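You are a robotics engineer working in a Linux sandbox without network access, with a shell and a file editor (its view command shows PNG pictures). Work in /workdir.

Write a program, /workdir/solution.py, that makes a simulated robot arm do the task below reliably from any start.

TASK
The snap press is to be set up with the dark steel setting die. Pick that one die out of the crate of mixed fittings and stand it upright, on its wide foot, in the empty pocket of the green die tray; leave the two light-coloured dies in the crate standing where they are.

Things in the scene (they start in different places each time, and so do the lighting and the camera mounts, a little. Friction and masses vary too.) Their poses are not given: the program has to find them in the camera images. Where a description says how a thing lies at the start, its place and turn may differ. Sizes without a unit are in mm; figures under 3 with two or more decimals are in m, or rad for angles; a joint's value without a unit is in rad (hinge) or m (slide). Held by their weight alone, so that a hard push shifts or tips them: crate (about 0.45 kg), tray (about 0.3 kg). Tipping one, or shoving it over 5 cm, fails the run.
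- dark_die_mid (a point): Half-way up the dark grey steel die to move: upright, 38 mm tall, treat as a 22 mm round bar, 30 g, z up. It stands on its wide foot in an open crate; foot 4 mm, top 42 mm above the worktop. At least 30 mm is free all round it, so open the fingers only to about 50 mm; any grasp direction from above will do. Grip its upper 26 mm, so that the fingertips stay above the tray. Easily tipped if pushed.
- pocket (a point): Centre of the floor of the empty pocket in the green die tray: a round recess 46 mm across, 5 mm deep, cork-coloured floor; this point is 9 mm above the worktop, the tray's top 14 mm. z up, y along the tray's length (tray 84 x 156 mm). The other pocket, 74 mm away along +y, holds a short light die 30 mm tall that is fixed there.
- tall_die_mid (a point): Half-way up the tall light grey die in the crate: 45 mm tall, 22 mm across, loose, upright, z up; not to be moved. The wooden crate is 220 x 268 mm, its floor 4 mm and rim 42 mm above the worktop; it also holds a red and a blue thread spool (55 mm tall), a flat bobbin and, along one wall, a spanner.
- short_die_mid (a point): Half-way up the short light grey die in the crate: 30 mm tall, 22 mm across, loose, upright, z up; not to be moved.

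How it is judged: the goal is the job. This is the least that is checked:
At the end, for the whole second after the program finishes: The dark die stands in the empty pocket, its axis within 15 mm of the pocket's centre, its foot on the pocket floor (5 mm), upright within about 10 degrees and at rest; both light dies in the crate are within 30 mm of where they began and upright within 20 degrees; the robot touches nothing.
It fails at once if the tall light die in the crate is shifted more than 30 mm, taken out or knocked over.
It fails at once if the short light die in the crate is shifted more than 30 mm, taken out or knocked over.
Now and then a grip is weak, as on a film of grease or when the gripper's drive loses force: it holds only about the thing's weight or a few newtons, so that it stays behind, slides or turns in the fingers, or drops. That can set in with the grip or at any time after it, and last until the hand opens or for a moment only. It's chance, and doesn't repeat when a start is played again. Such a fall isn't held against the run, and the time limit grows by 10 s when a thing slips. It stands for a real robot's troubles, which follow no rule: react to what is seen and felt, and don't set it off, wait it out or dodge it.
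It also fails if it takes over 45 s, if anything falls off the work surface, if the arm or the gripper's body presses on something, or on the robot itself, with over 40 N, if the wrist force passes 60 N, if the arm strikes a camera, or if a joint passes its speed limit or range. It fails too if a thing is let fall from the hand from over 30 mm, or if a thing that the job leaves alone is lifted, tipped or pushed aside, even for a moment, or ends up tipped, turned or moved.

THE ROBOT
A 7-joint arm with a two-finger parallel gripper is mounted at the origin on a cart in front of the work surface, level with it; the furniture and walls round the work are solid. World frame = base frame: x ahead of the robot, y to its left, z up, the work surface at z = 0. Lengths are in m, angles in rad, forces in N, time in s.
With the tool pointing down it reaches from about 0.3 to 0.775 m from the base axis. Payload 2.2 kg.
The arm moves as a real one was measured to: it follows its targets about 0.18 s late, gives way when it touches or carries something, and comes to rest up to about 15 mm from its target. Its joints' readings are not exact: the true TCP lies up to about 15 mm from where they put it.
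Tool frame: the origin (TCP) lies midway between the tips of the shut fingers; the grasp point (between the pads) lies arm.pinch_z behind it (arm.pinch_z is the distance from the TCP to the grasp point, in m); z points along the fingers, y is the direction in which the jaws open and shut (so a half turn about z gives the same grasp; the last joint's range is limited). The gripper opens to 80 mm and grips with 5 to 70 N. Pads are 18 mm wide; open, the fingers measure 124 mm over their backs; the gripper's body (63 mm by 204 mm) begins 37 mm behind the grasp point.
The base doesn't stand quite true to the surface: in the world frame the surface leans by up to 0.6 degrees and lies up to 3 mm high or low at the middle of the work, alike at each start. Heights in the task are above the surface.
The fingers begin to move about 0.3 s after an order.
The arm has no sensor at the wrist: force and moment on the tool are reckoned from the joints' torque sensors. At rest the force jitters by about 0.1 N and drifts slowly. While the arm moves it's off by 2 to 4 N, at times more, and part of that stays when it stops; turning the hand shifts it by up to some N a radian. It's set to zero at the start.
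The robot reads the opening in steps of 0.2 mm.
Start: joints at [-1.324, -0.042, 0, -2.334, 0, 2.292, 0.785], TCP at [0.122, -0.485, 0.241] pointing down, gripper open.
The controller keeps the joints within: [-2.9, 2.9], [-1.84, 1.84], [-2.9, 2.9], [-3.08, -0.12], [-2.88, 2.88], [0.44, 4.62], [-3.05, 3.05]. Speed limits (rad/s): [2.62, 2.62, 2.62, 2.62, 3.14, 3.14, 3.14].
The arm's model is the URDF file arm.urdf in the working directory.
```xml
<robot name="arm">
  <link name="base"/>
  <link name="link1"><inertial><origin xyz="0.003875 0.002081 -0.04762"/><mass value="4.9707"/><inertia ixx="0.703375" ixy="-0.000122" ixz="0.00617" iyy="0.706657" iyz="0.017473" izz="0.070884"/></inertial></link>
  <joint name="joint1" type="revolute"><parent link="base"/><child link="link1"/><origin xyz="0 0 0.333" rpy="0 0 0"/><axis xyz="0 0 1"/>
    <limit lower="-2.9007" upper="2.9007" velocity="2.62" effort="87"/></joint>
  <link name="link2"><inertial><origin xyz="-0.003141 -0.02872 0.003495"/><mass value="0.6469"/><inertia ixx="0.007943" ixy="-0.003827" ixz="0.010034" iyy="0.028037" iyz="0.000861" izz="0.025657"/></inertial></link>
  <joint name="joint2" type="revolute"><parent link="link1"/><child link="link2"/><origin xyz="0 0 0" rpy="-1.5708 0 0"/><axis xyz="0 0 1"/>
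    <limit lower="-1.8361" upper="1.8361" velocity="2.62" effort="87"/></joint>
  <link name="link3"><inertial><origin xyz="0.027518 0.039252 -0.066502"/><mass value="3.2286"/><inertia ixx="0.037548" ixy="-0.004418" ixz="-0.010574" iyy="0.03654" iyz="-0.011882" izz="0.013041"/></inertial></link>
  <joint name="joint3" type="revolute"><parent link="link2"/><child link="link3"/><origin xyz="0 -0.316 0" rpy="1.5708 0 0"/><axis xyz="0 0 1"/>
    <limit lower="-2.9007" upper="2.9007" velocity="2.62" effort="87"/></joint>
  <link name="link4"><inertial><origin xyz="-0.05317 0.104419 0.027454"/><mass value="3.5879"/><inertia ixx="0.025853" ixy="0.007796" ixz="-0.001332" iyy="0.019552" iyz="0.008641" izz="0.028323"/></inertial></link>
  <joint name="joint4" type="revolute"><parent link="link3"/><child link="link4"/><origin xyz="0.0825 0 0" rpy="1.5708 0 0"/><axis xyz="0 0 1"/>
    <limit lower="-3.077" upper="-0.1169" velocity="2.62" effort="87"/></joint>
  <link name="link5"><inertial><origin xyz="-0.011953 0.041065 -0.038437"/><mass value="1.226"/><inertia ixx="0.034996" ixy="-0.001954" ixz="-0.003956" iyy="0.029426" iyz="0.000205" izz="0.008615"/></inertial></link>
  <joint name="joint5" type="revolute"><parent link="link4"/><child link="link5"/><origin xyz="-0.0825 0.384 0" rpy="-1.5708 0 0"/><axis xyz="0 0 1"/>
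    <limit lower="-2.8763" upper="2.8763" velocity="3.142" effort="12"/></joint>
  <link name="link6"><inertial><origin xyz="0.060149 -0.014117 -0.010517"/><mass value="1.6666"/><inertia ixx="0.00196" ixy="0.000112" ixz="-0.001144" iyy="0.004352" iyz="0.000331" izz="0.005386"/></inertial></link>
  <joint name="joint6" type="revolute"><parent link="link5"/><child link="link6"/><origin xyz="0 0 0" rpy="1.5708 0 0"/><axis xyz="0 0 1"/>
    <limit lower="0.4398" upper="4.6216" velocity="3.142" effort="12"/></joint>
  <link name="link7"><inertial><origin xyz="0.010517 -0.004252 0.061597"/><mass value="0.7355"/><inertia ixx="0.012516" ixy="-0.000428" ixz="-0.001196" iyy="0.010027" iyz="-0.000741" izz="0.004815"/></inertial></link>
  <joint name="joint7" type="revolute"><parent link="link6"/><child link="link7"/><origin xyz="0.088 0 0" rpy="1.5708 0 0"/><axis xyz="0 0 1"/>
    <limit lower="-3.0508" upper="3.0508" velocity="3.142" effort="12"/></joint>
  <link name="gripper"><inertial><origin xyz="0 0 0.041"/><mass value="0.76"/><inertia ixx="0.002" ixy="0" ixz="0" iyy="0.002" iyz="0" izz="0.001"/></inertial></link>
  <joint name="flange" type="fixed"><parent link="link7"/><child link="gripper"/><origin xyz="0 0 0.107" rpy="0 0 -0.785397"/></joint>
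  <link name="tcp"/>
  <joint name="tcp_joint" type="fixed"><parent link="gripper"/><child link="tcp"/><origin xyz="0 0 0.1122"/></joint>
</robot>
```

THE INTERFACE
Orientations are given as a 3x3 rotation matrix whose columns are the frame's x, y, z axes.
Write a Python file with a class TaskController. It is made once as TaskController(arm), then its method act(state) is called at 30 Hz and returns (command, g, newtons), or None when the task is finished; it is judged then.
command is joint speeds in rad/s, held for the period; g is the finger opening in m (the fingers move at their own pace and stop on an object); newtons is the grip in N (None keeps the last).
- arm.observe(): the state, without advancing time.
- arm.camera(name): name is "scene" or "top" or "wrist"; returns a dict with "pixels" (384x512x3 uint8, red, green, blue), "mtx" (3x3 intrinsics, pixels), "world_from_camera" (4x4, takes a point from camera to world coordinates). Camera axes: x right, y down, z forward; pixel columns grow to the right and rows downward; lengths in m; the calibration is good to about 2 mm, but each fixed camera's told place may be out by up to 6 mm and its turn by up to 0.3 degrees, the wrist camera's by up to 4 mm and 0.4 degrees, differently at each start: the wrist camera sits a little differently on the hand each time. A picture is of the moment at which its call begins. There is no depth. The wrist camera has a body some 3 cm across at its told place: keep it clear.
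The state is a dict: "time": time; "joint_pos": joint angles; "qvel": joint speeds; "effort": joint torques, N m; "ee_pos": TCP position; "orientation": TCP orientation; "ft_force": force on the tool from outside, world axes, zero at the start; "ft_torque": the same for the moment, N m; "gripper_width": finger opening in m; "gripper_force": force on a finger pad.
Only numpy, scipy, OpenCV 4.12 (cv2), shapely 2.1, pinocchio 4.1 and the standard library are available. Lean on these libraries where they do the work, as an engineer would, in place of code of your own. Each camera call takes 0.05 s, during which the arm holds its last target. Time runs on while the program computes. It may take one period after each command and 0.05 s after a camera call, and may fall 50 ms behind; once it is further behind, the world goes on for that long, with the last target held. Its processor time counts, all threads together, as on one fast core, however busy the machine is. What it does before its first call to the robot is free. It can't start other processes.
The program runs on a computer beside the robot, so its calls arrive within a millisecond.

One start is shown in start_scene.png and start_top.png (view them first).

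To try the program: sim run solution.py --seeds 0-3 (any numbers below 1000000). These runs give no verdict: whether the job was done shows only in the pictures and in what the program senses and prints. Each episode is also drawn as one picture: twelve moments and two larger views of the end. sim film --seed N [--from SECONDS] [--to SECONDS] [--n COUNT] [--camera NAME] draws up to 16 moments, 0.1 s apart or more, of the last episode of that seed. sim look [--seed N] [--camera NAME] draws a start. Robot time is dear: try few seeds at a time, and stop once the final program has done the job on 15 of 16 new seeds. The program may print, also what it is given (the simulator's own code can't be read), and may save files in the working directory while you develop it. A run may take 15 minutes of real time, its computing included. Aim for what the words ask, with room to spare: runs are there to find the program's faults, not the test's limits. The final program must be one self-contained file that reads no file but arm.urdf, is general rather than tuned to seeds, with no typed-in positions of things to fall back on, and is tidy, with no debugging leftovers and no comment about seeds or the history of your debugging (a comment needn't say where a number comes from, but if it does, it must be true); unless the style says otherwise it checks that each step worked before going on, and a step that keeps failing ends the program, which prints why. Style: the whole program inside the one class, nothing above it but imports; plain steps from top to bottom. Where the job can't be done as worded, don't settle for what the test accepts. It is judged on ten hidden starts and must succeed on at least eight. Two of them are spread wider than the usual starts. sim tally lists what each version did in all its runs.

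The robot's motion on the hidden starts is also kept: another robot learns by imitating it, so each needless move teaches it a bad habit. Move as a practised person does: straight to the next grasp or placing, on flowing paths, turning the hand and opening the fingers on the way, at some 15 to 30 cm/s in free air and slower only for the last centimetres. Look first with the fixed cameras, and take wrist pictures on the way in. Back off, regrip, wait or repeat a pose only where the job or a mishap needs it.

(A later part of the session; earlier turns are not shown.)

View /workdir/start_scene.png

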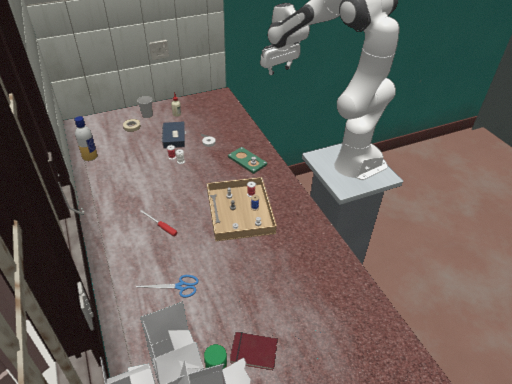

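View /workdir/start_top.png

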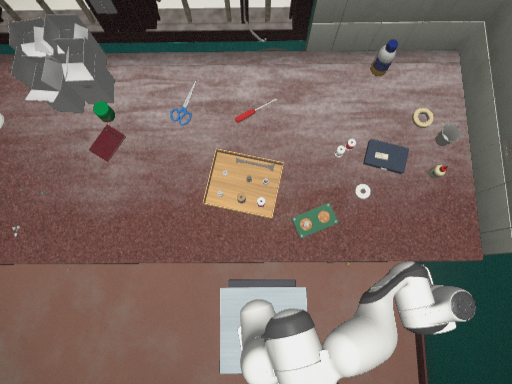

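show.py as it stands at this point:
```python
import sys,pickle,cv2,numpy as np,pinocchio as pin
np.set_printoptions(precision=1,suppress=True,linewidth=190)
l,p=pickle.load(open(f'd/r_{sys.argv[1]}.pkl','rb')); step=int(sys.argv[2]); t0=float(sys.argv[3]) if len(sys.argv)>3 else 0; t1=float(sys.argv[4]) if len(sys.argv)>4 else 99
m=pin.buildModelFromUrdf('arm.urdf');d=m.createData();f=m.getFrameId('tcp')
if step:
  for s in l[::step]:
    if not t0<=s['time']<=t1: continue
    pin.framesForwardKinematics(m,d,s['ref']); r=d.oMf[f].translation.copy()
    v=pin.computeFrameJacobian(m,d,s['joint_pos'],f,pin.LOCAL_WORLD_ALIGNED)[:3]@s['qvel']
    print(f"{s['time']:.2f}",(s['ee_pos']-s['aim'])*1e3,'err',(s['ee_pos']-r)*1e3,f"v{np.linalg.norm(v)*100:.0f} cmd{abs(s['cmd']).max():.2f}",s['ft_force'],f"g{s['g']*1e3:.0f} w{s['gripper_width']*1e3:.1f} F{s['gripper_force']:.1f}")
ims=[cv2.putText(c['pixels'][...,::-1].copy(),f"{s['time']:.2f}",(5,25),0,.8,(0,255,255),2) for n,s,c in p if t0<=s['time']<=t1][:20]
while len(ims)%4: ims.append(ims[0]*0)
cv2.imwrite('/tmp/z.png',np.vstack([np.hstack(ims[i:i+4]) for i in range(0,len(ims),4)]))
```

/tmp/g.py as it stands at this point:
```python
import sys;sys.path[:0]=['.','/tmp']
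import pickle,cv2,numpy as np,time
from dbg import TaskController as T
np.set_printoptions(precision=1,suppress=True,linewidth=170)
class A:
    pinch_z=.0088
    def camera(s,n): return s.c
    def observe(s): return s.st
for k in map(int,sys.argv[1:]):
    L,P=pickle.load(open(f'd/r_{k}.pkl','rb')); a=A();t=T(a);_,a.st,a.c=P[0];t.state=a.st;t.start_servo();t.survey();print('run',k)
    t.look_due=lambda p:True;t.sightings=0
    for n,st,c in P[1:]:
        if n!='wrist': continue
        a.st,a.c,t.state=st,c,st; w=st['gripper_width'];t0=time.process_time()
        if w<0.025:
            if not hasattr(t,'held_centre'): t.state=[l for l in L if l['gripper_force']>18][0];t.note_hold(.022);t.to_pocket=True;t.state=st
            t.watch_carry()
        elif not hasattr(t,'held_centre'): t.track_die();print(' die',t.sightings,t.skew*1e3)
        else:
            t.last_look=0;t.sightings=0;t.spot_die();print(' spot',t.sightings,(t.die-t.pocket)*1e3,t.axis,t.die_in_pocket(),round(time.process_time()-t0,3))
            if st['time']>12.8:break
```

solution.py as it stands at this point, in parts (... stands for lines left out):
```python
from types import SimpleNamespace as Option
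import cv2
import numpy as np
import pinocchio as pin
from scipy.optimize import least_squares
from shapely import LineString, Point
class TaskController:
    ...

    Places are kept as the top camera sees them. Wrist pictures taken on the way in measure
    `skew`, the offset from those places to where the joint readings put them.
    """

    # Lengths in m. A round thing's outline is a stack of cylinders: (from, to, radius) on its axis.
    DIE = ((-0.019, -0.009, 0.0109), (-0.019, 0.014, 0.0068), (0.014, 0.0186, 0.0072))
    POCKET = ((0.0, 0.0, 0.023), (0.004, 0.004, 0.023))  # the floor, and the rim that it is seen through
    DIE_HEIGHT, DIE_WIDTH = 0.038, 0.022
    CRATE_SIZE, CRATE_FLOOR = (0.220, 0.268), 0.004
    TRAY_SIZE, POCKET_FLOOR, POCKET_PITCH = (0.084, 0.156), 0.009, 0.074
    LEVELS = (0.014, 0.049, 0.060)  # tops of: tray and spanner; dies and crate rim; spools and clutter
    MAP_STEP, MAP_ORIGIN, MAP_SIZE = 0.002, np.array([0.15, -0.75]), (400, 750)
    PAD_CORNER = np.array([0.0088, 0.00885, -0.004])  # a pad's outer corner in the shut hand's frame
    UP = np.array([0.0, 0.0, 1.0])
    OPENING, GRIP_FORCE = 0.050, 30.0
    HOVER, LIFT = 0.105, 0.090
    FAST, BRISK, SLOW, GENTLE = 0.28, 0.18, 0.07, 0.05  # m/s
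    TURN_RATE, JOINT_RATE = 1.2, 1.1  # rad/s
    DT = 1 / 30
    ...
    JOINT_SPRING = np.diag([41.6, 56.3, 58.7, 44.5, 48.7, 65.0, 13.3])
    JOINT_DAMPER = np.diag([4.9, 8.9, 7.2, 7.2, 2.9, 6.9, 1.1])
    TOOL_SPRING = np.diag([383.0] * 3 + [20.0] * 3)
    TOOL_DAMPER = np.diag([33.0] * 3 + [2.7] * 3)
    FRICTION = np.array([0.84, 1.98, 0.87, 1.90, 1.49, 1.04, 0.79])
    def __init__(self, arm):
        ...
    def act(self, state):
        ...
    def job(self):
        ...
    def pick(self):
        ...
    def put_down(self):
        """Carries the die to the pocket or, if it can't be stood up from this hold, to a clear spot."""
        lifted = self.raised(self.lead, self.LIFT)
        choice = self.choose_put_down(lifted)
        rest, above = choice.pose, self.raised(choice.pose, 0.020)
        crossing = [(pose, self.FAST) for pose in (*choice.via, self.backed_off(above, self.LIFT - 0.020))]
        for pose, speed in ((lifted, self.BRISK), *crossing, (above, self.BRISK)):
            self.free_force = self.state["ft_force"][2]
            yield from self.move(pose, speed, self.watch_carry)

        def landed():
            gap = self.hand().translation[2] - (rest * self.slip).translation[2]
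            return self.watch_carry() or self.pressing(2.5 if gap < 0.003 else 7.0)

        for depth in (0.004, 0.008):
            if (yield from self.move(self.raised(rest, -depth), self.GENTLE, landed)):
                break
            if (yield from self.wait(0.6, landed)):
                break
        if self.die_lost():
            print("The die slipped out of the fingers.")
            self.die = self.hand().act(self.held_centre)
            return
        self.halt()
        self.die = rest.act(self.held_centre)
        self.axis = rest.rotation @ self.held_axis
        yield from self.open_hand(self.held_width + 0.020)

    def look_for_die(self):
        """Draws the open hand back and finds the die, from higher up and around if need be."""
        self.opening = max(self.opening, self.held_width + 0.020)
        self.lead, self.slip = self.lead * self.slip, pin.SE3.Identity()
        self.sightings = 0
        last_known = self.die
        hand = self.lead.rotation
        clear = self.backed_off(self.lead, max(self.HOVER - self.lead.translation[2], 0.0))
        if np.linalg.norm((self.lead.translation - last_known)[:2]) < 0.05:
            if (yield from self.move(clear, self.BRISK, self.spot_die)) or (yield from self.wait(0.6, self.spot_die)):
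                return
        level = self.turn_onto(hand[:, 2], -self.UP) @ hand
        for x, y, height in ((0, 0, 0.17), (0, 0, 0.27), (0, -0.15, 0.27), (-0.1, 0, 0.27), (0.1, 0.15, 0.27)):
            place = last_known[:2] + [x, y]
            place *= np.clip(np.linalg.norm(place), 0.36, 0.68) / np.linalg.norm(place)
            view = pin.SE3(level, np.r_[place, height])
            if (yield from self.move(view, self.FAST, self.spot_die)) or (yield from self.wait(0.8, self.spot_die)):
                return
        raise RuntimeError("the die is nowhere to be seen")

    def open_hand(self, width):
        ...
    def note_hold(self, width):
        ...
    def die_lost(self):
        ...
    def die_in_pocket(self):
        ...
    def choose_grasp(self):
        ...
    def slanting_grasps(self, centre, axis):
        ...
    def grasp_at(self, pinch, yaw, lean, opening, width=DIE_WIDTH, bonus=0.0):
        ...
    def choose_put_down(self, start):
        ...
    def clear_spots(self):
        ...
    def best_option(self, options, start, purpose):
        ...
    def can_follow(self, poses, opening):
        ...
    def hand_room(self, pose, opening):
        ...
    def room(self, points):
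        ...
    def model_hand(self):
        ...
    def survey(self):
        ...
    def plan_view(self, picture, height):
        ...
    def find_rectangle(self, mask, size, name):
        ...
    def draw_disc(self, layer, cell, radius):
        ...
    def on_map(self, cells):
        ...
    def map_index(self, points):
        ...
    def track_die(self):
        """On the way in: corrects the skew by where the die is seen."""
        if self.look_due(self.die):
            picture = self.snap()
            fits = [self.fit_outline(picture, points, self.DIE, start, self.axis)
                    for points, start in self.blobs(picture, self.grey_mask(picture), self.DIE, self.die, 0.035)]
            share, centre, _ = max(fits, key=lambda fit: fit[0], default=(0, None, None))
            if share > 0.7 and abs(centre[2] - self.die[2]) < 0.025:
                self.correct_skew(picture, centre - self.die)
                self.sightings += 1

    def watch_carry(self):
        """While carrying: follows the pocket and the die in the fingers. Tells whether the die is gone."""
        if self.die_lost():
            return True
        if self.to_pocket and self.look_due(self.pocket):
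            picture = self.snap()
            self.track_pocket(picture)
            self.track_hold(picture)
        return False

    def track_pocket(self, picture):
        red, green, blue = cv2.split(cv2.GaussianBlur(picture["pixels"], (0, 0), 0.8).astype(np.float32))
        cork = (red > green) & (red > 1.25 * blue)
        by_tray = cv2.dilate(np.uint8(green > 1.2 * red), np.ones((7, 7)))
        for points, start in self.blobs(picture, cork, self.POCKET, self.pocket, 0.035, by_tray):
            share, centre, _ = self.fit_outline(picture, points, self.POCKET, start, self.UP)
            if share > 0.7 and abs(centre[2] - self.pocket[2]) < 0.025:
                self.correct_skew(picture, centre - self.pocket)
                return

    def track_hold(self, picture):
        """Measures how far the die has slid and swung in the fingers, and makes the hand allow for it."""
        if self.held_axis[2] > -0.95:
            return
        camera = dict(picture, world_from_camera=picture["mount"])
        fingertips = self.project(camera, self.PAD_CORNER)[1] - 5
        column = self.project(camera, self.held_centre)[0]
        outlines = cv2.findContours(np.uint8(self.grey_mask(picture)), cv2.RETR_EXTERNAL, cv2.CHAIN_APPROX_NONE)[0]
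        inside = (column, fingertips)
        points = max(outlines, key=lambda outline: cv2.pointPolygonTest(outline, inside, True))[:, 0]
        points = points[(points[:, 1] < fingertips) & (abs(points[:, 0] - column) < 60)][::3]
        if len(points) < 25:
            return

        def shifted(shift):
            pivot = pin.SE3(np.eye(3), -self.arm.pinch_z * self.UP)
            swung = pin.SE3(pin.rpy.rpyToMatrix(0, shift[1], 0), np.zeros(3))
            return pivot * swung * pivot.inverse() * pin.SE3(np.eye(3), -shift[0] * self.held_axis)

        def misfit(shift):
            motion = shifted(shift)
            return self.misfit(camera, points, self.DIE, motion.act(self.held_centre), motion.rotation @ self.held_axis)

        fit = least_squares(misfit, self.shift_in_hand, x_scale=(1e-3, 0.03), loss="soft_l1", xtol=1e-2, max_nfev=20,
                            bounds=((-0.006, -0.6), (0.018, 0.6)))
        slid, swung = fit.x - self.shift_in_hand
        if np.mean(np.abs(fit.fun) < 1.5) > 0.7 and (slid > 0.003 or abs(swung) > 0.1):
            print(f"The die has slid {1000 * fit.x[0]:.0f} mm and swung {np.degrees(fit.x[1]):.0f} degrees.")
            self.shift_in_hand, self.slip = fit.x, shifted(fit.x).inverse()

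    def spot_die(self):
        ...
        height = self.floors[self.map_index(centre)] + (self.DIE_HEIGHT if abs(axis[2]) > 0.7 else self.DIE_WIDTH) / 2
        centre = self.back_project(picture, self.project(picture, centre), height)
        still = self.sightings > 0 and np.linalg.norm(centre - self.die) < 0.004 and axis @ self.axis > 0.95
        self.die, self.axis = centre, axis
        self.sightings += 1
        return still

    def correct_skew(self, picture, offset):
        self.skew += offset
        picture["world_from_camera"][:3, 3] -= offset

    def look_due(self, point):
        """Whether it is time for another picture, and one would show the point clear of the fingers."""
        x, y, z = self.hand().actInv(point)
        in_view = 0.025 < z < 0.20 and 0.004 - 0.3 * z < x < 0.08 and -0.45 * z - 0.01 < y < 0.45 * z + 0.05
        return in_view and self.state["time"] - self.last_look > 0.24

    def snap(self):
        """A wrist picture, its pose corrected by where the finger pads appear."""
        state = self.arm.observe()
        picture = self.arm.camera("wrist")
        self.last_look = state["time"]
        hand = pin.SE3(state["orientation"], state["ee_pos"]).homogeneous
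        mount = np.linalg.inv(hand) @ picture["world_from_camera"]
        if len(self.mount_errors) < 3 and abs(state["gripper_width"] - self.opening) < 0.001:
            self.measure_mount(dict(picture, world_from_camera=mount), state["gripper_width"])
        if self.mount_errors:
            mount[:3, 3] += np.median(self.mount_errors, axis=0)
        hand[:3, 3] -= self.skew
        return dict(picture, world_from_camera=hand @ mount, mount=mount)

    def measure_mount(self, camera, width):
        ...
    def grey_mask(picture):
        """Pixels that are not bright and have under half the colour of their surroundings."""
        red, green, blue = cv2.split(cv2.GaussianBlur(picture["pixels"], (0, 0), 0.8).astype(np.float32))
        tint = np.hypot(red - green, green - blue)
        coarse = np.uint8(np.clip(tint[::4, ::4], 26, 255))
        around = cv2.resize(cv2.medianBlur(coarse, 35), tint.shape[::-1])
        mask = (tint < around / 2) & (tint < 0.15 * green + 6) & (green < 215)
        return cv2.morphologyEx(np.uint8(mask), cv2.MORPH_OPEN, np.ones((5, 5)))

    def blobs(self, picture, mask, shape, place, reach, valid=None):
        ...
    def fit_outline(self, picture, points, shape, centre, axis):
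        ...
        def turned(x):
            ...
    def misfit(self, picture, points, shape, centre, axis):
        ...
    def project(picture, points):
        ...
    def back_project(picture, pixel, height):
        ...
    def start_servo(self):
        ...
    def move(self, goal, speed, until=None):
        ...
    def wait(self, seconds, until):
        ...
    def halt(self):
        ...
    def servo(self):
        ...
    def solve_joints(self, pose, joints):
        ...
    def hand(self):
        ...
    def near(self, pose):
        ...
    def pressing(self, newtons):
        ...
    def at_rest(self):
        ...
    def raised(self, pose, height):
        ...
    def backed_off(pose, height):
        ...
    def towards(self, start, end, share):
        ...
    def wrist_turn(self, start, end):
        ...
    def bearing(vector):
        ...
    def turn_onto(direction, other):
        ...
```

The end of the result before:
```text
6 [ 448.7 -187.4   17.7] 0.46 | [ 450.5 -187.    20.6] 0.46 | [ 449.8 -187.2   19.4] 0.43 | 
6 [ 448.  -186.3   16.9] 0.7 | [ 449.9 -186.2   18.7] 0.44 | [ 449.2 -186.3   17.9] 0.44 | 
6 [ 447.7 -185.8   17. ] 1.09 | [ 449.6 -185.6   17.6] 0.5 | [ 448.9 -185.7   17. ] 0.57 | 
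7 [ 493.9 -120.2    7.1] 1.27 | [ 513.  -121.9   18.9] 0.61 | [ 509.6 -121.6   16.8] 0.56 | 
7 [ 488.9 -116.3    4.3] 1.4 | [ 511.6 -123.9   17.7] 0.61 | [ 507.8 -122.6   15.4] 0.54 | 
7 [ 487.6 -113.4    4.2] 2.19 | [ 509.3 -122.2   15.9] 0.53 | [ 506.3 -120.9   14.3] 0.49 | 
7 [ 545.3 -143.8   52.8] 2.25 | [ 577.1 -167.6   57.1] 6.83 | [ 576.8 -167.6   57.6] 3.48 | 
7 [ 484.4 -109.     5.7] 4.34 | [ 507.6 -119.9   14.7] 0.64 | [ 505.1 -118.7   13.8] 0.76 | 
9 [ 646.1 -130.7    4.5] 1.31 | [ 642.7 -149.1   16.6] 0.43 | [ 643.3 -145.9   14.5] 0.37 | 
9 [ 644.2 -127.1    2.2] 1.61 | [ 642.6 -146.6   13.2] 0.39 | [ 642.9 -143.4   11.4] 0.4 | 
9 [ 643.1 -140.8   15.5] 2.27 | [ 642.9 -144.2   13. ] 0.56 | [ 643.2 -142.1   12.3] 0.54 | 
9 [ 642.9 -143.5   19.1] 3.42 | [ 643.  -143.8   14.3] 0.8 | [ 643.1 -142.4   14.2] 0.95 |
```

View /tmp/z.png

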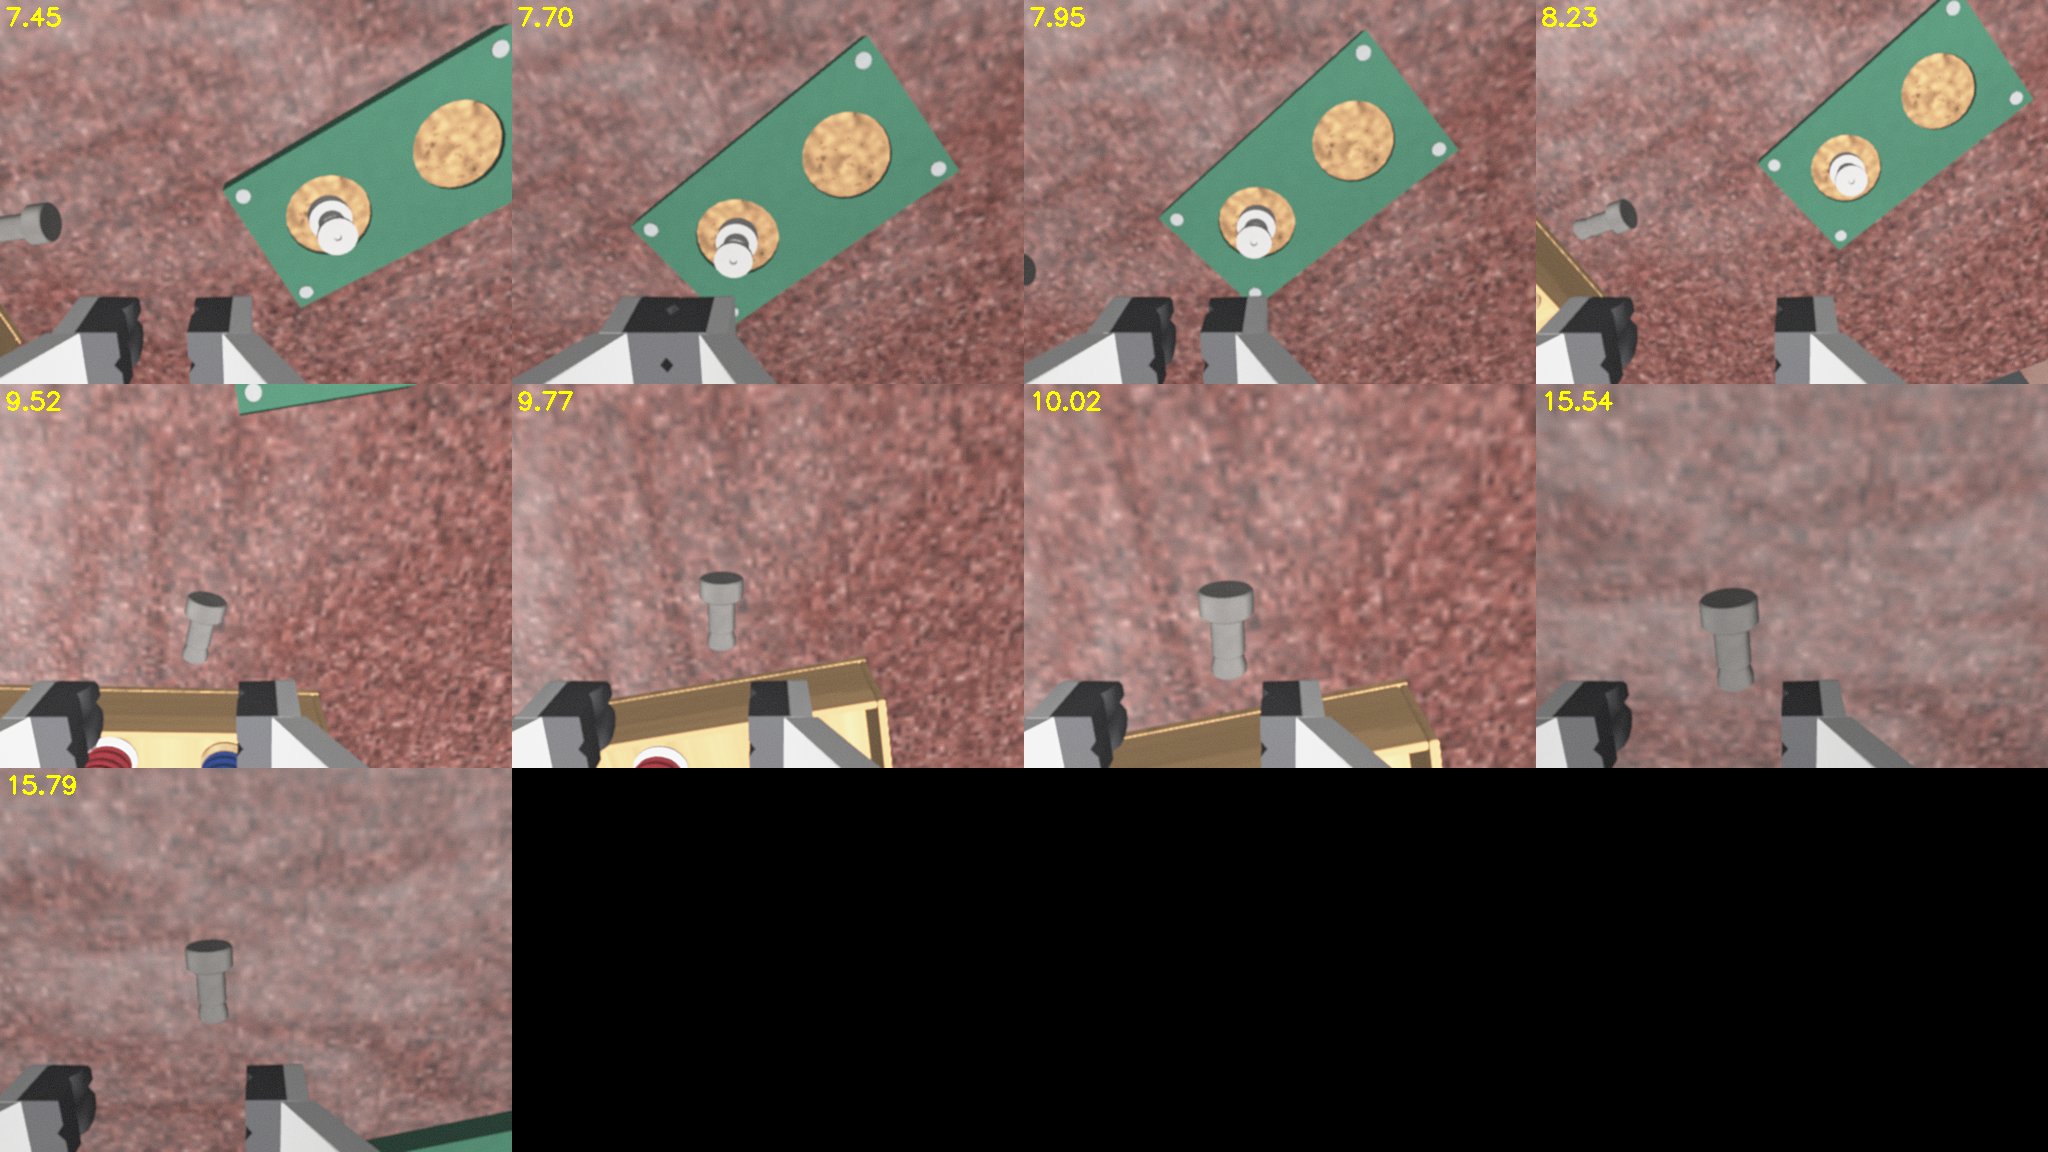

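```bash
cd /workdir; python - <<'E'
s=open('solution.py').read()
def R(a,b):
    global s
    assert s.count(a)==1,a
    s=s.replace(a,b)
R("(0.004, 0.004, 0.023)","(0.005, 0.005, 0.023)")
R("abs(centre[2] - self.pocket[2]) < 0.025","np.linalg.norm(centre - self.pocket) < 0.040")
R("abs(centre[2] - self.die[2]) < 0.025","np.linalg.norm(centre - self.die) < 0.040")
R('''        if np.linalg.norm((self.lead.translation - last_known)[:2]) < 0.05:
            if (yield from self.move(clear, self.BRISK, self.spot_die)) or (yield from self.wait(0.6, self.spot_die)):
                return
''','''        yield from self.move(clear, self.BRISK)
        in_front = np.linalg.norm(clear.actInv(last_known)[:2]) < 0.05
        if in_front and (yield from self.wait(0.8, self.spot_die)):
            return
''')
open('solution.py','w').write(s)
E
cat > mk.sh <<'X'
cat > inj.txt <<E
    t_grip=None
    def inject(s,st,r):
        if s.t_grip is None and st['gripper_force']>20: s.t_grip=st['time']
        if s.t_grip is not None and $1<=st['time']-s.t_grip<$1+0.16: return r[0],0.04,r[2]
        return r
E
python mkdev.py inj.txt; sim run dev.py --seeds $2
X
sh mk.sh 1.3 7; sh mk.sh 1.9 10; sh mk.sh 0.45 11
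```

```text
seed 7: ran (28.12 s, 0.32 s of it while the program computed)
  peaks (forces smoothed over 0.04 s; joint_speed as a share of its limit): {'wrist_N': 5.52, 'joint_speed': 0.58}
  printed:
    0.00 grasp the die [534.3 349.1  24.2] rpy [180.  -0.  18.] via 0 room 11.0
    5.42 held [ 0.1 -0.   0.7] [-0. -0. -1.] sightings 4 skew [11.5  1.5  8.9]
    5.42 put the die down [ 499.6 -109.9   28.7] rpy [-180.     0.1  -30. ] via 0 room 14.7
    The die slipped out of the fingers.
    8.48 seen [ 19.2 231.5   2. ] [ 0.1  1.  -0. ] skew [12.4 -4.3 14.8]
    8.48 grasp the die [517.9 113.6   5.2] rpy [180.    0.  -96.8] via 0 room 14.2
    11.42 held [-8.  -0.  -5.9] [-1. -0.  0.] sightings 3 skew [13.   5.9  7.2]
    11.42 put the die down [638.   30.    5.1] rpy [180.   0.   0.] via 1 room 32.6
    15.37 halt at [130.6 140.  -16.5] f 8.5
    16.65 seen [131.3 138.2   2. ] [-1. -0.  0.] skew [13.   5.9  7.2]
    16.65 grasp the die [630.2  28.2   9.8] rpy [180. -45.   2.] via 0 room 34.8
    20.45 held [ 1.2  0.  -1.1] [-0.7 -0.  -0.7] sightings 11 skew [ 7.8 17.9  7.5]
    20.45 put the die down [ 498.1 -109.7   28.1] rpy [-180.    44.9  -12. ] via 0 room 7.7
    25.18 halt at [ 0.   0.1 -1.6] f 14.1
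    26.47 seen [ 3.3 -3.4 19. ] [0. 0. 1.] skew [  8.5 -10.7   5.9]
    The dark die stands in the pocket.
    /workdir/d/r_10.pkl mount 3 [0.1 0.  0.4] maxcpu [ 43.6  43.6  44.2 334.1]
seed 7 drawn, picture: /workdir/pics/film_16_7.png
1 run
seed 10: ran (20.47 s, 0.08 s of it while the program computed)
  peaks (forces smoothed over 0.04 s; joint_speed as a share of its limit): {'wrist_N': 5.18, 'joint_speed': 0.47}
  printed:
    0.00 grasp the die [584.5 211.3  24.2] rpy [180.  -0.  48.] via 0 room 13.2
    4.85 held [0.1 0.  0.8] [-0. -0. -1.] sightings 4 skew [10.  -4.2  7.9]
    4.85 put the die down [ 485.8 -236.2   28.8] rpy [180.   0.   0.] via 0 room 14.8
    The die slipped out of the fingers.
    9.48 seen [ 89.2 -12.2   2. ] [-0.9  0.5  0. ] skew [  8.4 -15.1  14.5]
    9.48 grasp the die [ 574.3 -248.1    9.8] rpy [-180.   -45.   -26.8] via 0 room 5.7
    12.90 held [ 1.  -0.  -1.2] [-0.7  0.  -0.7] sightings 9 skew [10.3 -7.2  9.7]
    12.90 put the die down [ 484.8 -235.1   27.9] rpy [-180.    44.9  -48. ] via 0 room 7.5
    17.48 halt at [ 0.3 -0.9 -1.3] f 3.3
    19.05 seen [ 2.7 -7.2 19. ] [0. 0. 1.] skew [  3.3 -16.5   5.8]
    The dark die stands in the pocket.
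    /workdir/d/r_11.pkl mount 3 [0.1 0.1 0.2] maxcpu [ 57.2  63.6  85.1 133. ]
seed 10 drawn, picture: /workdir/pics/film_17_10.png
1 run
seed 11: ran (13.97 s)
  peaks (forces smoothed over 0.04 s; joint_speed as a share of its limit): {'wrist_N': 2.97, 'joint_speed': 0.27}
  printed:
    0.00 grasp the die [480.6 184.   24.2] rpy [180.  -0.  18.] via 0 room 14.0
    4.73 held [0.5 0.  1.5] [-0. -0. -1.] sightings 3 skew [18.8  1.5  2.7]
    4.73 put the die down [ 527.  -194.1   29.5] rpy [180.   0. -24.] via 0 room 15.5
    The die slipped out of the fingers.
    5.55 seen [-43.6 376.5  14. ] [0. 0. 1.] skew [18.8  1.5  2.7]
    5.55 grasp the die [483.8 182.2  24.2] rpy [180.  -0.  18.] via 0 room 12.0
    7.35 held [-0.1  0.   0.9] [-0. -0. -1.] sightings 3 skew [20.3  2.2  5.5]
    7.35 put the die down [ 527.5 -194.4   28.9] rpy [180.   0. -24.] via 0 room 14.9
    11.20 halt at [ 0.6 -0.8 -4.1] f 2.7
    12.38 seen [ 1.5 -1.5 19. ] [0. 0. 1.] skew [16.3 -8.4 12.9]
    The dark die stands in the pocket.
    /workdir/d/r_12.pkl mount 3 [0.2 0.  0.5] maxcpu [23.2 32.9 52.3 63.9]
seed 11 drawn, picture: /workdir/pics/film_18_11.png
1 run
```

```bash
cd /workdir; python show.py 12 2 4.6 6| cut -c1-140; python show.py 12 2 10.4 11.6| cut -c1-140; python /tmp/g.py 12 | head -12; python - <<'E'
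import pickle
l,p=pickle.load(open('d/r_12.pkl','rb'));o=None
for s in l:
    k=(s['aim']*1e3).round(1).tolist()
    if k!=o: print(round(s['time'],2),k,(s['ee_pos']-s['aim']).round(3)); o=k
E
python show.py 12 0
```

View /tmp/z.png

View /workdir/pics/film_17_10.png

```text
4.60 [480.  184.1  24.5] err [-0.6  0.1  0.3] v0 cmd0.01 [1.7 0.3 0.8] g0 w34.2 F0.0
4.67 [480.1 184.1  24.5] err [-0.6  0.   0.3] v0 cmd0.01 [1.7 0.3 0.9] g0 w27.6 F0.0
4.73 [480.1 184.   24.5] err [-0.6 -0.   0.3] v0 cmd0.05 [1.9 0.2 1.4] g0 w21.8 F30.1
4.80 [480.1 184.   24.5] err [-0.5 -0.   0.3] v0 cmd0.53 [2.  0.4 1.3] g0 w21.7 F30.0
4.87 [480.1 184.   24.5] err [-0.5 -0.   0.3] v0 cmd0.39 [1.7 0.4 1. ] g0 w21.7 F30.0
4.93 [480.3 184.   24.9] err [-0.3  0.   0.1] v2 cmd0.43 [ 1.6  0.4 -0.3] g0 w22.0 F12.6
5.00 [481.5 184.3  27. ] err [ 0.8  0.2 -0.1] v5 cmd0.49 [ 1.3 -0.  -0.8] g0 w22.3 F2.3
5.07 [482.9 184.3  31.3] err [ 2.1  0.3 -0.6] v9 cmd0.47 [ 1.1  0.6 -0. ] g0 w22.3 F1.9
5.13 [483.7 183.7  38.2] err [ 2.8 -0.3 -1.6] v13 cmd0.42 [ 0.7  0.3 -1.1] g0 w22.3 F1.9
5.20 [483.9 183.1  47.9] err [ 2.9 -0.9 -2.2] v17 cmd0.40 [ 1.5  0.1 -0.5] g40 w20.7 F0.0
5.27 [484. 183.  60.] err [ 3.  -1.  -1.8] v19 cmd0.36 [2.2 0.9 0.2] g40 w7.7 F0.0
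5.38 [483.3 183.1  83. ] err [ 2.3 -0.9  0.4] v20 cmd0.18 [1.2 0.6 1. ] g42 w0.6 F0.0
5.45 [482.5 183.   94.9] err [ 1.6 -1.   1.1] v16 cmd0.10 [ 1.3 -0.1  1.1] g42 w0.5 F0.0
5.52 [481.4 182.7 104.6] err [ 0.6 -1.3  1.7] v13 cmd0.20 [1.3 1.2 0. ] g42 w0.8 F0.0
5.63 [480.6 182.6 115.8] err [-0.1 -1.5  3.7] v6 cmd0.17 [1.6 0.8 1.7] g50 w9.7 F0.0
5.70 [480.9 182.7 118.3] err [ 0.3 -1.3  4.3] v2 cmd0.24 [1.9 0.2 0.7] g50 w16.2 F0.0
5.77 [481.1 182.7 118.6] err [ 0.2 -1.2  3.5] v0 cmd0.51 [ 1.9 -0.  -0. ] g50 w22.8 F0.0
5.88 [478.1 182.8 112.7] err [-0.7 -0.6  1. ] v0 cmd0.75 [ 2.3 -0.3  0.4] g50 w34.4 F0.0
5.95 [478.1 182.8 112.6] err [-1.6 -0.1  1.2] v1 cmd0.48 [ 2.5 -0.4  1.5] g50 w41.1 F0.0
10.43 [ 528.2 -195.5   28.9] err [0.3 0.2 0.1] v4 cmd0.15 [1.7 0.6 0.2] g0 w21.7 F30.0
10.50 [ 528.  -195.3   26.6] err [ 0.2  0.  -0.1] v3 cmd0.14 [1.6 0.8 0.3] g0 w21.7 F30.0
10.57 [ 527.6 -195.    25. ] err [-0.1 -0.1 -0.6] v2 cmd0.16 [ 1.2  0.1 -0.1] g0 w21.7 F30.0
10.63 [ 527.9 -195.1   24.9] err [ 0.3 -0.4 -0.1] v0 cmd0.07 [1.2 0.  0.9] g0 w21.7 F30.0
10.70 [ 527.9 -195.1   25. ] err [ 0.4 -0.6  0.1] v0 cmd0.01 [ 1.7 -0.4  0.1] g0 w21.7 F30.0
10.77 [ 527.9 -195.1   25. ] err [ 0.4 -0.7  0.1] v0 cmd0.02 [ 1.7 -0.3  0.1] g0 w21.7 F30.0
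10.83 [ 527.9 -195.1   25. ] err [ 0.4 -0.7  0.1] v0 cmd0.07 [ 1.6 -0.3  0.1] g0 w21.7 F30.0
10.90 [ 527.9 -195.1   25. ] err [ 0.4 -0.7  0.1] v0 cmd0.23 [ 1.4 -0.5  0. ] g0 w21.7 F30.0
10.97 [ 527.9 -195.1   25. ] err [ 0.4 -0.7  0.1] v0 cmd0.14 [ 1.5 -0.6  0.2] g0 w21.7 F30.0
11.03 [ 527.9 -195.1   24.9] err [ 0.4 -0.7  0.4] v0 cmd0.07 [ 1.6 -0.6  0.3] g0 w21.7 F30.0
11.10 [ 527.9 -195.1   24.9] err [ 0.4 -0.7  1. ] v0 cmd0.03 [ 1.4 -0.5  1.8] g0 w21.7 F30.0
11.17 [ 528.  -195.1   24.8] err [ 0.5 -0.7  2. ] v0 cmd0.04 [ 1.  -0.4  2.6] g0 w21.7 F30.0
11.23 [ 528.2 -195.2   24.8] err [ 0.1 -0.  -0. ] v0 cmd0.11 [ 1.1 -0.6  3.3] g42 w21.7 F30.0
11.30 [ 528.3 -195.2   24.9] err [ 0.2 -0.   0. ] v0 cmd0.01 [ 1.4 -0.7  3. ] g42 w21.7 F30.0
11.37 [ 528.3 -195.2   24.9] err [ 0.2 -0.1  0. ] v0 cmd0.01 [ 1.6 -0.8  1.8] g42 w21.7 F30.0
11.43 [ 528.3 -195.2   24.9] err [ 0.2 -0.   0. ] v0 cmd0.01 [ 1.6 -0.8  2. ] g42 w21.7 F30.0
11.50 [ 528.3 -195.2   24.9] err [ 0.2 -0.1  0. ] v0 cmd0.01 [ 1.6 -0.8  1.8] g42 w21.7 F30.0
11.57 [ 528.3 -195.2   24.9] err [ 0.2 -0.   0. ] v0 cmd0.01 [ 1.4 -0.8 -0. ] g42 w25.1 F0.0
run 12
 die 1 [ 17.5  11.3 -14.1]
 die 2 [19.3  3.  -0.8]
 die 3 [18.8  1.5  2.7]
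 spot 1 [-42.7 376.4  14. ] [0. 0. 1.] False 0.014
 spot 1 [-42.5 376.4  14. ] [0. 0. 1.] False 0.013
 spot 1 [-43.5 377.2  14. ] [0. 0. 1.] False 0.012
   hold [-4.7 -0.7] 1.0 6
The die has slid -5 mm and swung -1 degrees.
   hold [-4.5 -0.6] 1.0 3
   hold [-4.7 -0.5] 0.97 4
   hold [-5.7  0.6] 0.97 6
0.0 [0.0, 0.0, 0.0] [ 0.122 -0.484  0.24 ]
3.05 [17.5, 11.3, -14.1] [0.441 0.106 0.153]
3.3 [19.3, 3.0, -0.8] [0.46  0.17  0.125]
3.55 [18.8, 1.5, 2.7] [0.479 0.194 0.075]
5.8 [21.9, 1.4, 8.8] [0.478 0.183 0.113]
6.05 [21.7, 1.4, 7.5] [0.478 0.183 0.108]
6.3 [20.3, 2.2, 5.5] [0.483 0.183 0.073]
9.18 [21.1, -5.5, 20.4] [ 0.517 -0.09   0.102]
9.43 [18.8, -10.0, 16.8] [ 0.526 -0.151  0.108]
9.68 [16.5, -9.4, 11.5] [ 0.531 -0.193  0.111]
9.93 [16.4, -7.6, 9.8] [ 0.53  -0.195  0.068]
10.18 [16.1, -6.3, 9.5] [ 0.527 -0.196  0.039]
12.13 [16.4, -7.3, 13.4] [ 0.529 -0.196  0.057]
12.38 [16.3, -8.4, 12.9] [ 0.527 -0.195  0.098]
Traceback (most recent call last):
  File "/workdir/show.py", line 13, in <module>
    cv2.imwrite('/tmp/z.png',np.vstack([np.hstack(ims[i:i+4]) for i in range(0,len(ims),4)]))
                             ~~~~~~~~~^^^^^^^^^^^^^^^^^^^^^^^^^^^^^^^^^^^^^^^^^^^^^^^^^^^^^^
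ValueError: need at least one array to concatenate
```

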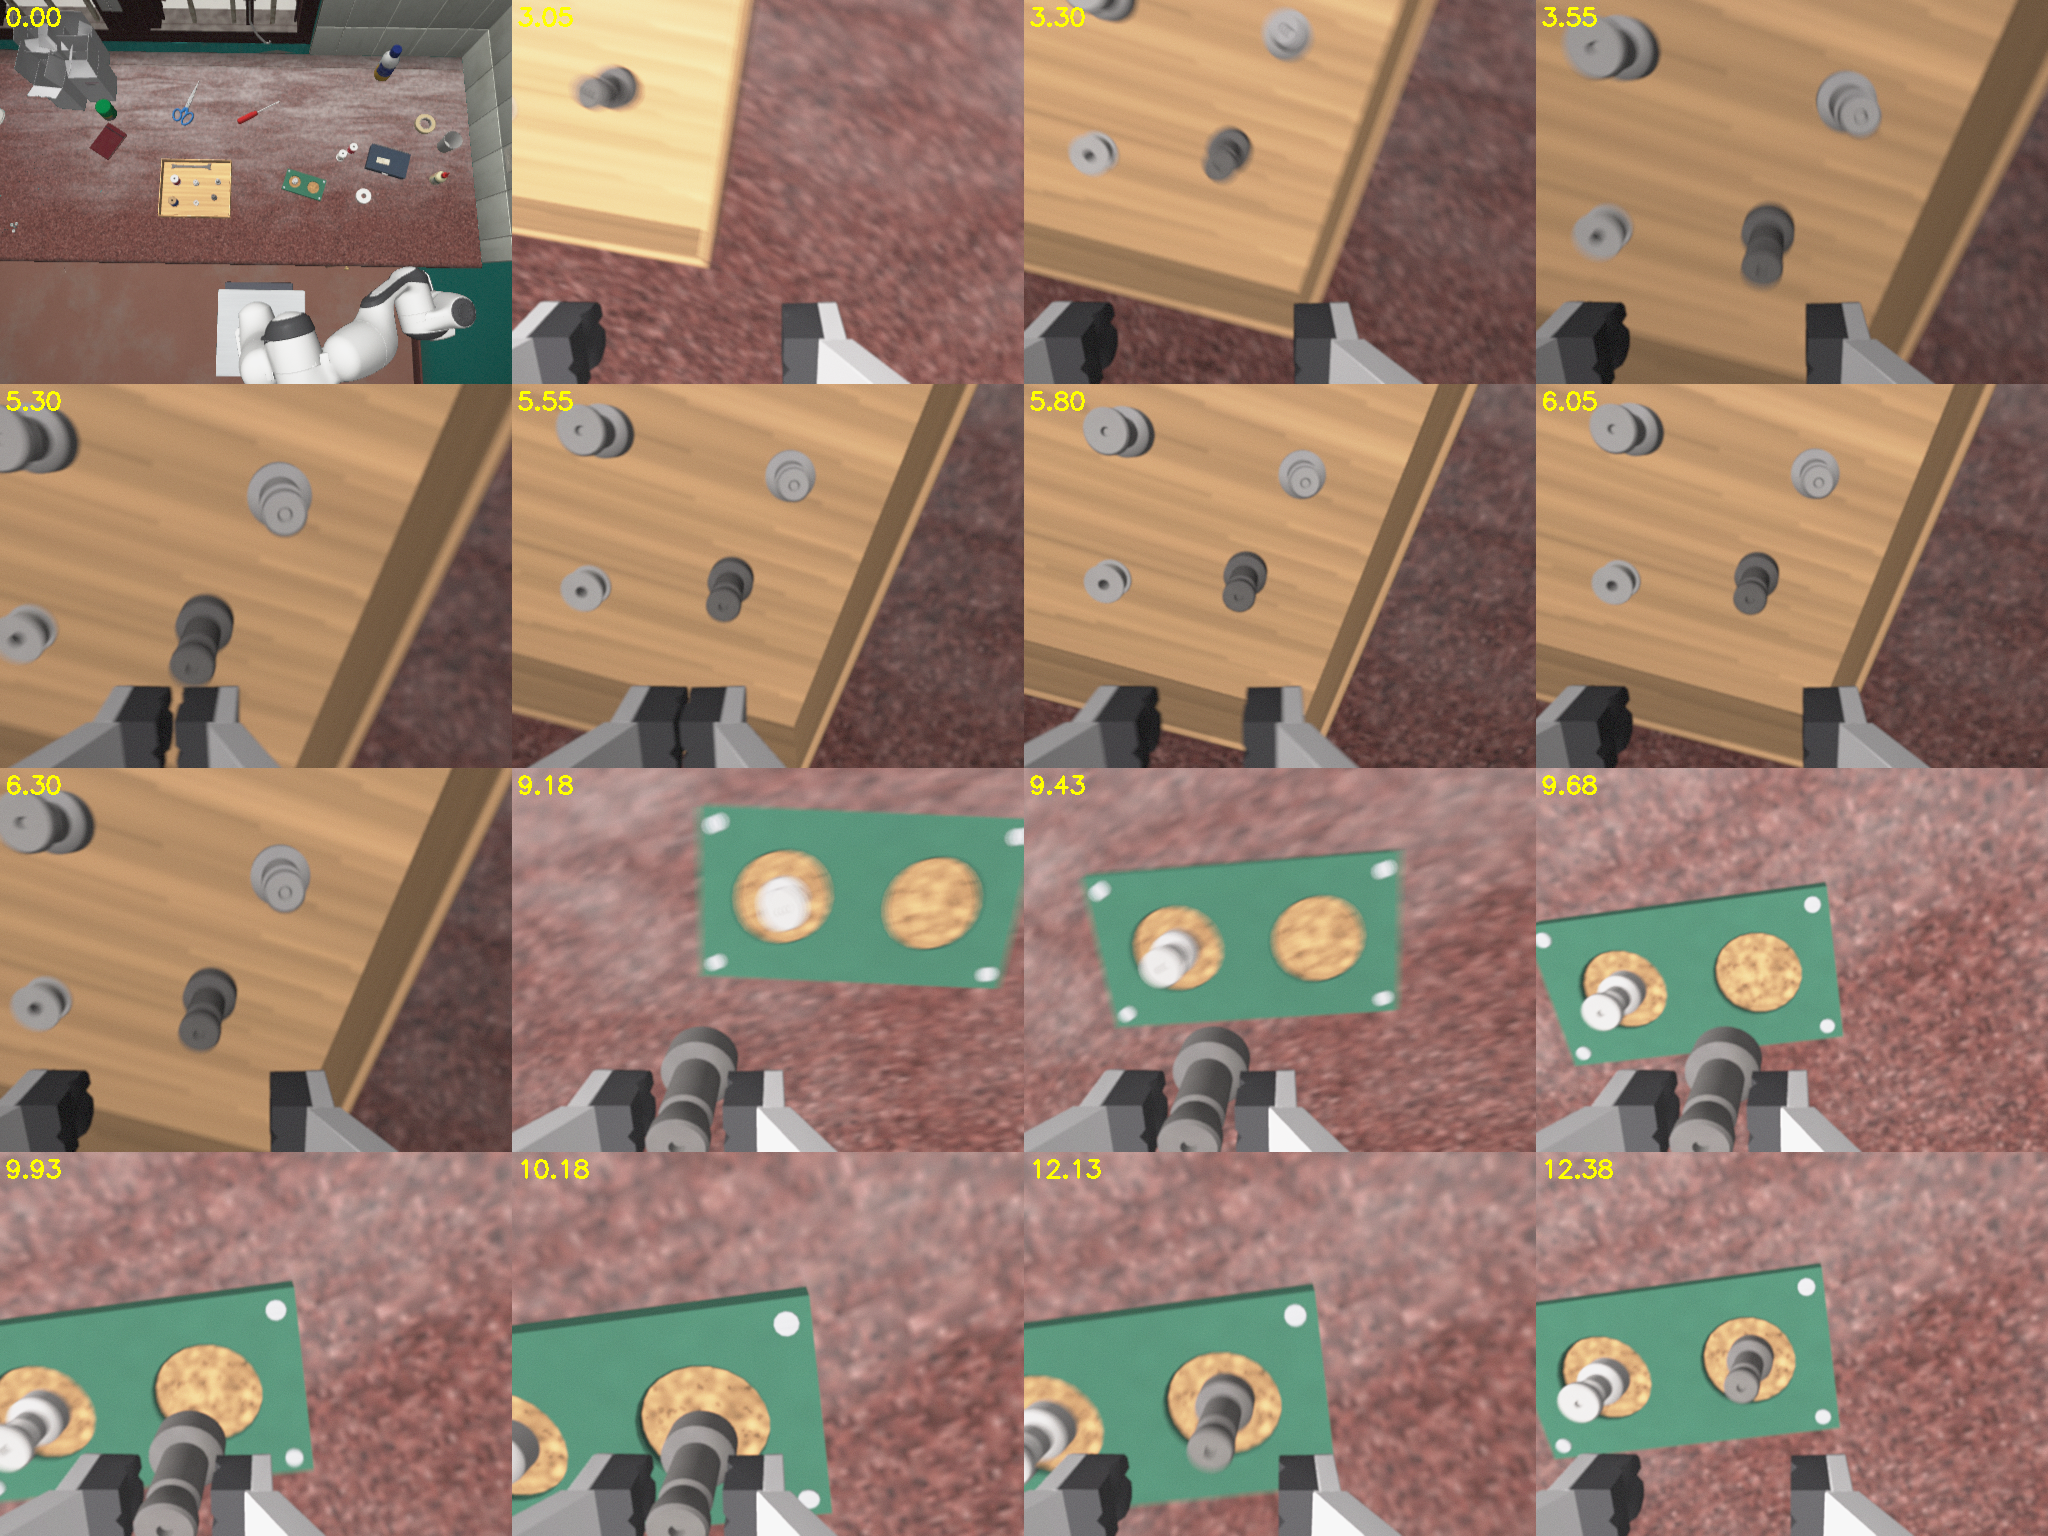

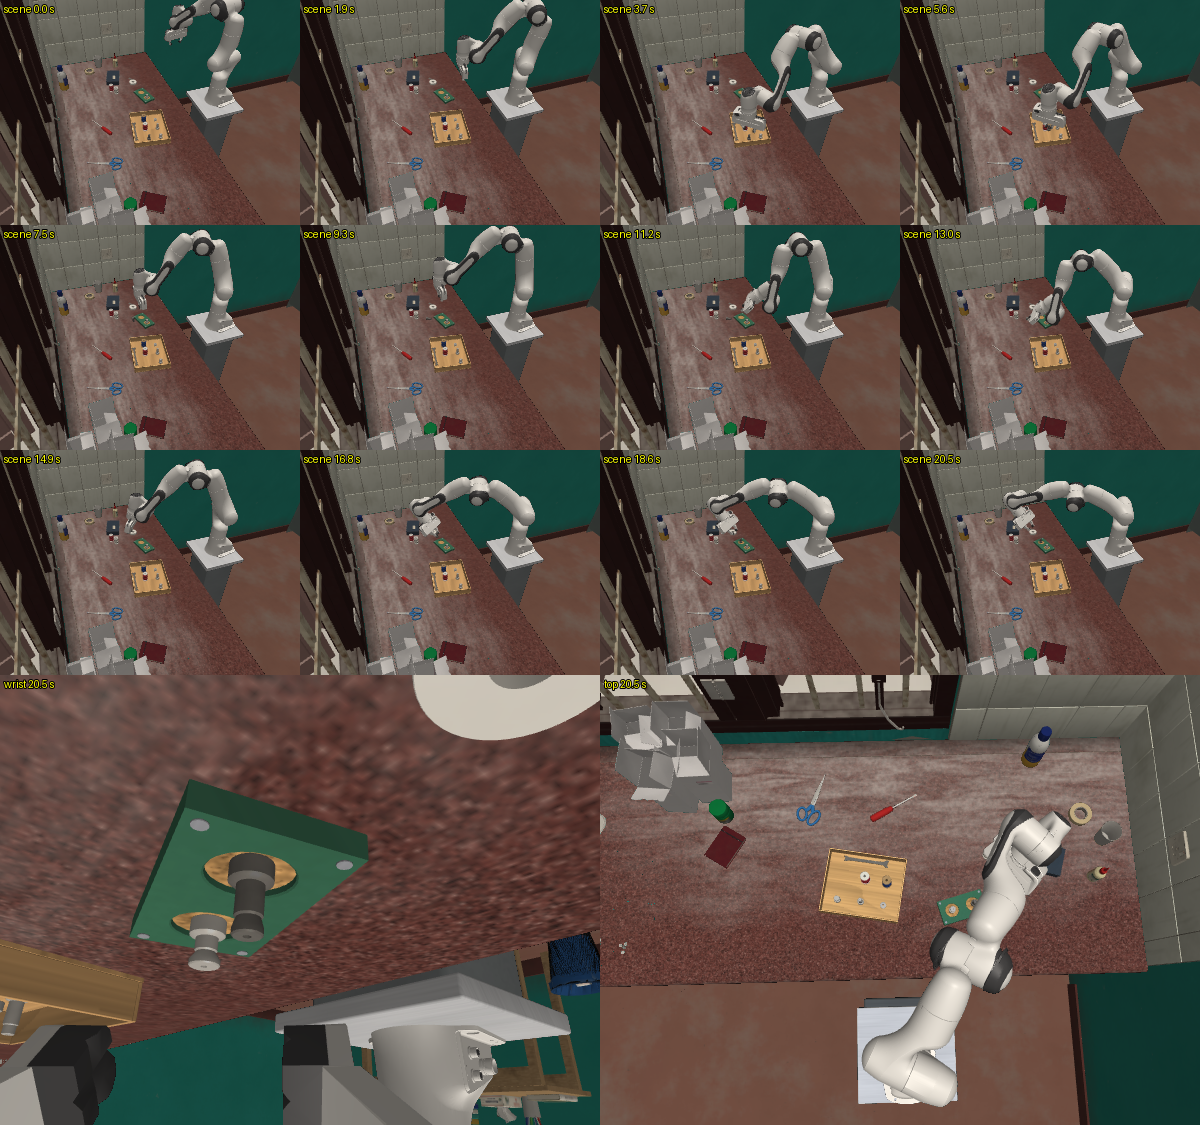

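```bash
cd /workdir; python - <<'E'
s=open('solution.py').read()
def R(a,b):
    global s
    assert s.count(a)==1,a
    s=s.replace(a,b)
R('''    def correct_skew(self, picture, offset):
        self.skew += offset
        picture["world_from_camera"][:3, 3] -= offset
''','''    def correct_skew(self, picture, seen, mapped):
        """Motion blur spoils a thing's apparent size, so a picture taken at speed gives its direction only."""
        if picture["speed"] > 0.21:
            seen = self.back_project(picture, self.project(picture, seen), mapped[2])
        self.skew += seen - mapped
        picture["world_from_camera"][:3, 3] -= seen - mapped
''')
R("picture, centre - self.pocket)\n","picture, centre, self.pocket)\n")
R("picture, centre - self.die)\n","picture, centre, self.die)\n")
R("        return dict(picture, world_from_camera=hand @ mount, mount=mount)",
'''        jacobian = pin.computeFrameJacobian(self.model, self.data, state["joint_pos"], self.tcp)
        speed = np.linalg.norm(jacobian[:3] @ state["qvel"])
        return dict(picture, world_from_camera=hand @ mount, mount=mount, speed=speed)''')
R("0.15 * green + 6","0.24 * green + 6")
R('''        if self.look_due(self.die):''','''        if self.look_due(self.die, 0.006):''')
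R("self.look_due(self.pocket)","self.look_due(self.pocket, 0.028)")
R("def look_due(self, point):","def look_due(self, point, nearest):")
R("0.025 < z < 0.20 and 0.004 - 0.3 * z < x < 0.08","nearest < z < 0.20 and -0.004 - 0.25 * z < x < 0.08")
R("for depth in (0.004, 0.008)","for depth in (0.005, 0.009)")
R("self.wait(0.6, landed)","self.wait(0.5, landed)")
open('solution.py','w').write(s)
open('/tmp/dbg.py','w').write(s.replace("        slid, swung =","        print('   hold',fit.x*[1e3,57.3],np.mean(np.abs(fit.fun) < 1.5).round(2),'skew',self.skew*1e3)\n        slid, swung ="))
E
sed -i 's/lambda p:True/lambda *p:True/' /tmp/g.py; python /tmp/g.py 1 3 4 5 6 12 | grep -v spot
```

```text
run 1
 die 1 [14.8 -6.  -0. ]
 die 2 [14.5 -9.6 -0. ]
 die 3 [16.1 -8.1  9.3]
 die 4 [15.  -7.6  8.3]
   hold [ 0.6 -1. ] 1.0 skew [15.  -7.6  8.3]
   hold [ 0.5 -0.9] 1.0 skew [ 13.4 -14.    8.3]
   hold [ 0.9 -0.9] 0.9 skew [ 13.7 -12.4  12. ]
   hold [ 0.2 -0.8] 0.95 skew [ 13.  -12.4   9. ]
run 3
 die 1 [10.9 -1.2 -0. ]
 die 2 [10.  -3.9 -0. ]
 die 3 [11.9 -2.2  9.8]
 die 4 [10.9 -1.5  8.7]
   hold [ 0.3 -0.5] 1.0 skew [ 8.7 -8.5  8.7]
   hold [ 0.4 -0.4] 1.0 skew [ 8.2 -8.6 10.5]
   hold [ 0.6 -0.7] 1.0 skew [ 7.7 -7.7  9. ]
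   hold [ 1.  -1.4] 1.0 skew [ 7.3 -6.7  8.2]
run 4
 die 1 [12.1  6.4 -0. ]
 die 2 [13.4  0.9 10.3]
 die 3 [13.1  1.1 10.6]
 die 4 [12.   1.5  9.3]
   hold [-2.3  1.4] 0.98 skew [ 8.1 -6.   9.3]
   hold [-0.9  0.3] 0.81 skew [ 6.  -6.8  9.3]
   hold [-1.9  0.8] 0.95 skew [ 4.7 -7.4  9.9]
   hold [-2.8  2. ] 0.98 skew [ 4.8 -6.3  9.1]
   hold [-2.1  0.8] 0.95 skew [ 4.6 -5.6  8.9]
run 5
 die 1 [14.8  0.1 -0. ]
 die 2 [14.1 -3.3 -0. ]
 die 3 [16.8 -3.6 10.6]
 die 4 [15.7 -3.1  9.6]
   hold [3.5 0.1] 0.98 skew [17.  -9.2  9.6]
The die has slid 4 mm and swung 0 degrees.
   hold [ 4.3 -0.8] 1.0 skew [ 15.1 -10.4   9.6]
   hold [ 4.6 -0.3] 1.0 skew [ 14.  -10.7   9.6]
   hold [ 3.8 -0.1] 0.98 skew [13.9 -9.6  9. ]
   hold [ 4.3 -0.7] 0.95 skew [13.6 -8.9  8.3]
run 6
 die 1 [10.1  8.1 -0. ]
 die 2 [10.2  4.9 -0. ]
 die 3 [11.2  6.9  8.5]
 die 4 [10.3  7.4  8. ]
   hold [-0.5  1.1] 1.0 skew [7.8 0.1 8. ]
   hold [-0.4  0.8] 1.0 skew [ 7.8 -0.1 11.6]
   hold [-0.5  0.8] 0.98 skew [7.2 0.7 9.7]
   hold [-0.2  0.4] 1.0 skew [6.9 1.3 8.6]
run 12
 die 1 [19.4  6.  -0. ]
 die 2 [19.6  3.  -0. ]
 die 3 [17.5  1.2 -0. ]
   hold [-6.   1.2] 1.0 skew [ 15.5 -12.8  -0. ]
   hold [-6.   1.5] 1.0 skew [14.  -9.9 -0. ]
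   hold [-6.   1.7] 0.97 skew [16.5 -9.4 11.5]
   hold [-6.   1.4] 0.92 skew [16.4 -7.6  9.8]
   hold [-6.   1.2] 1.0 skew [16.1 -6.3  9.5]
```

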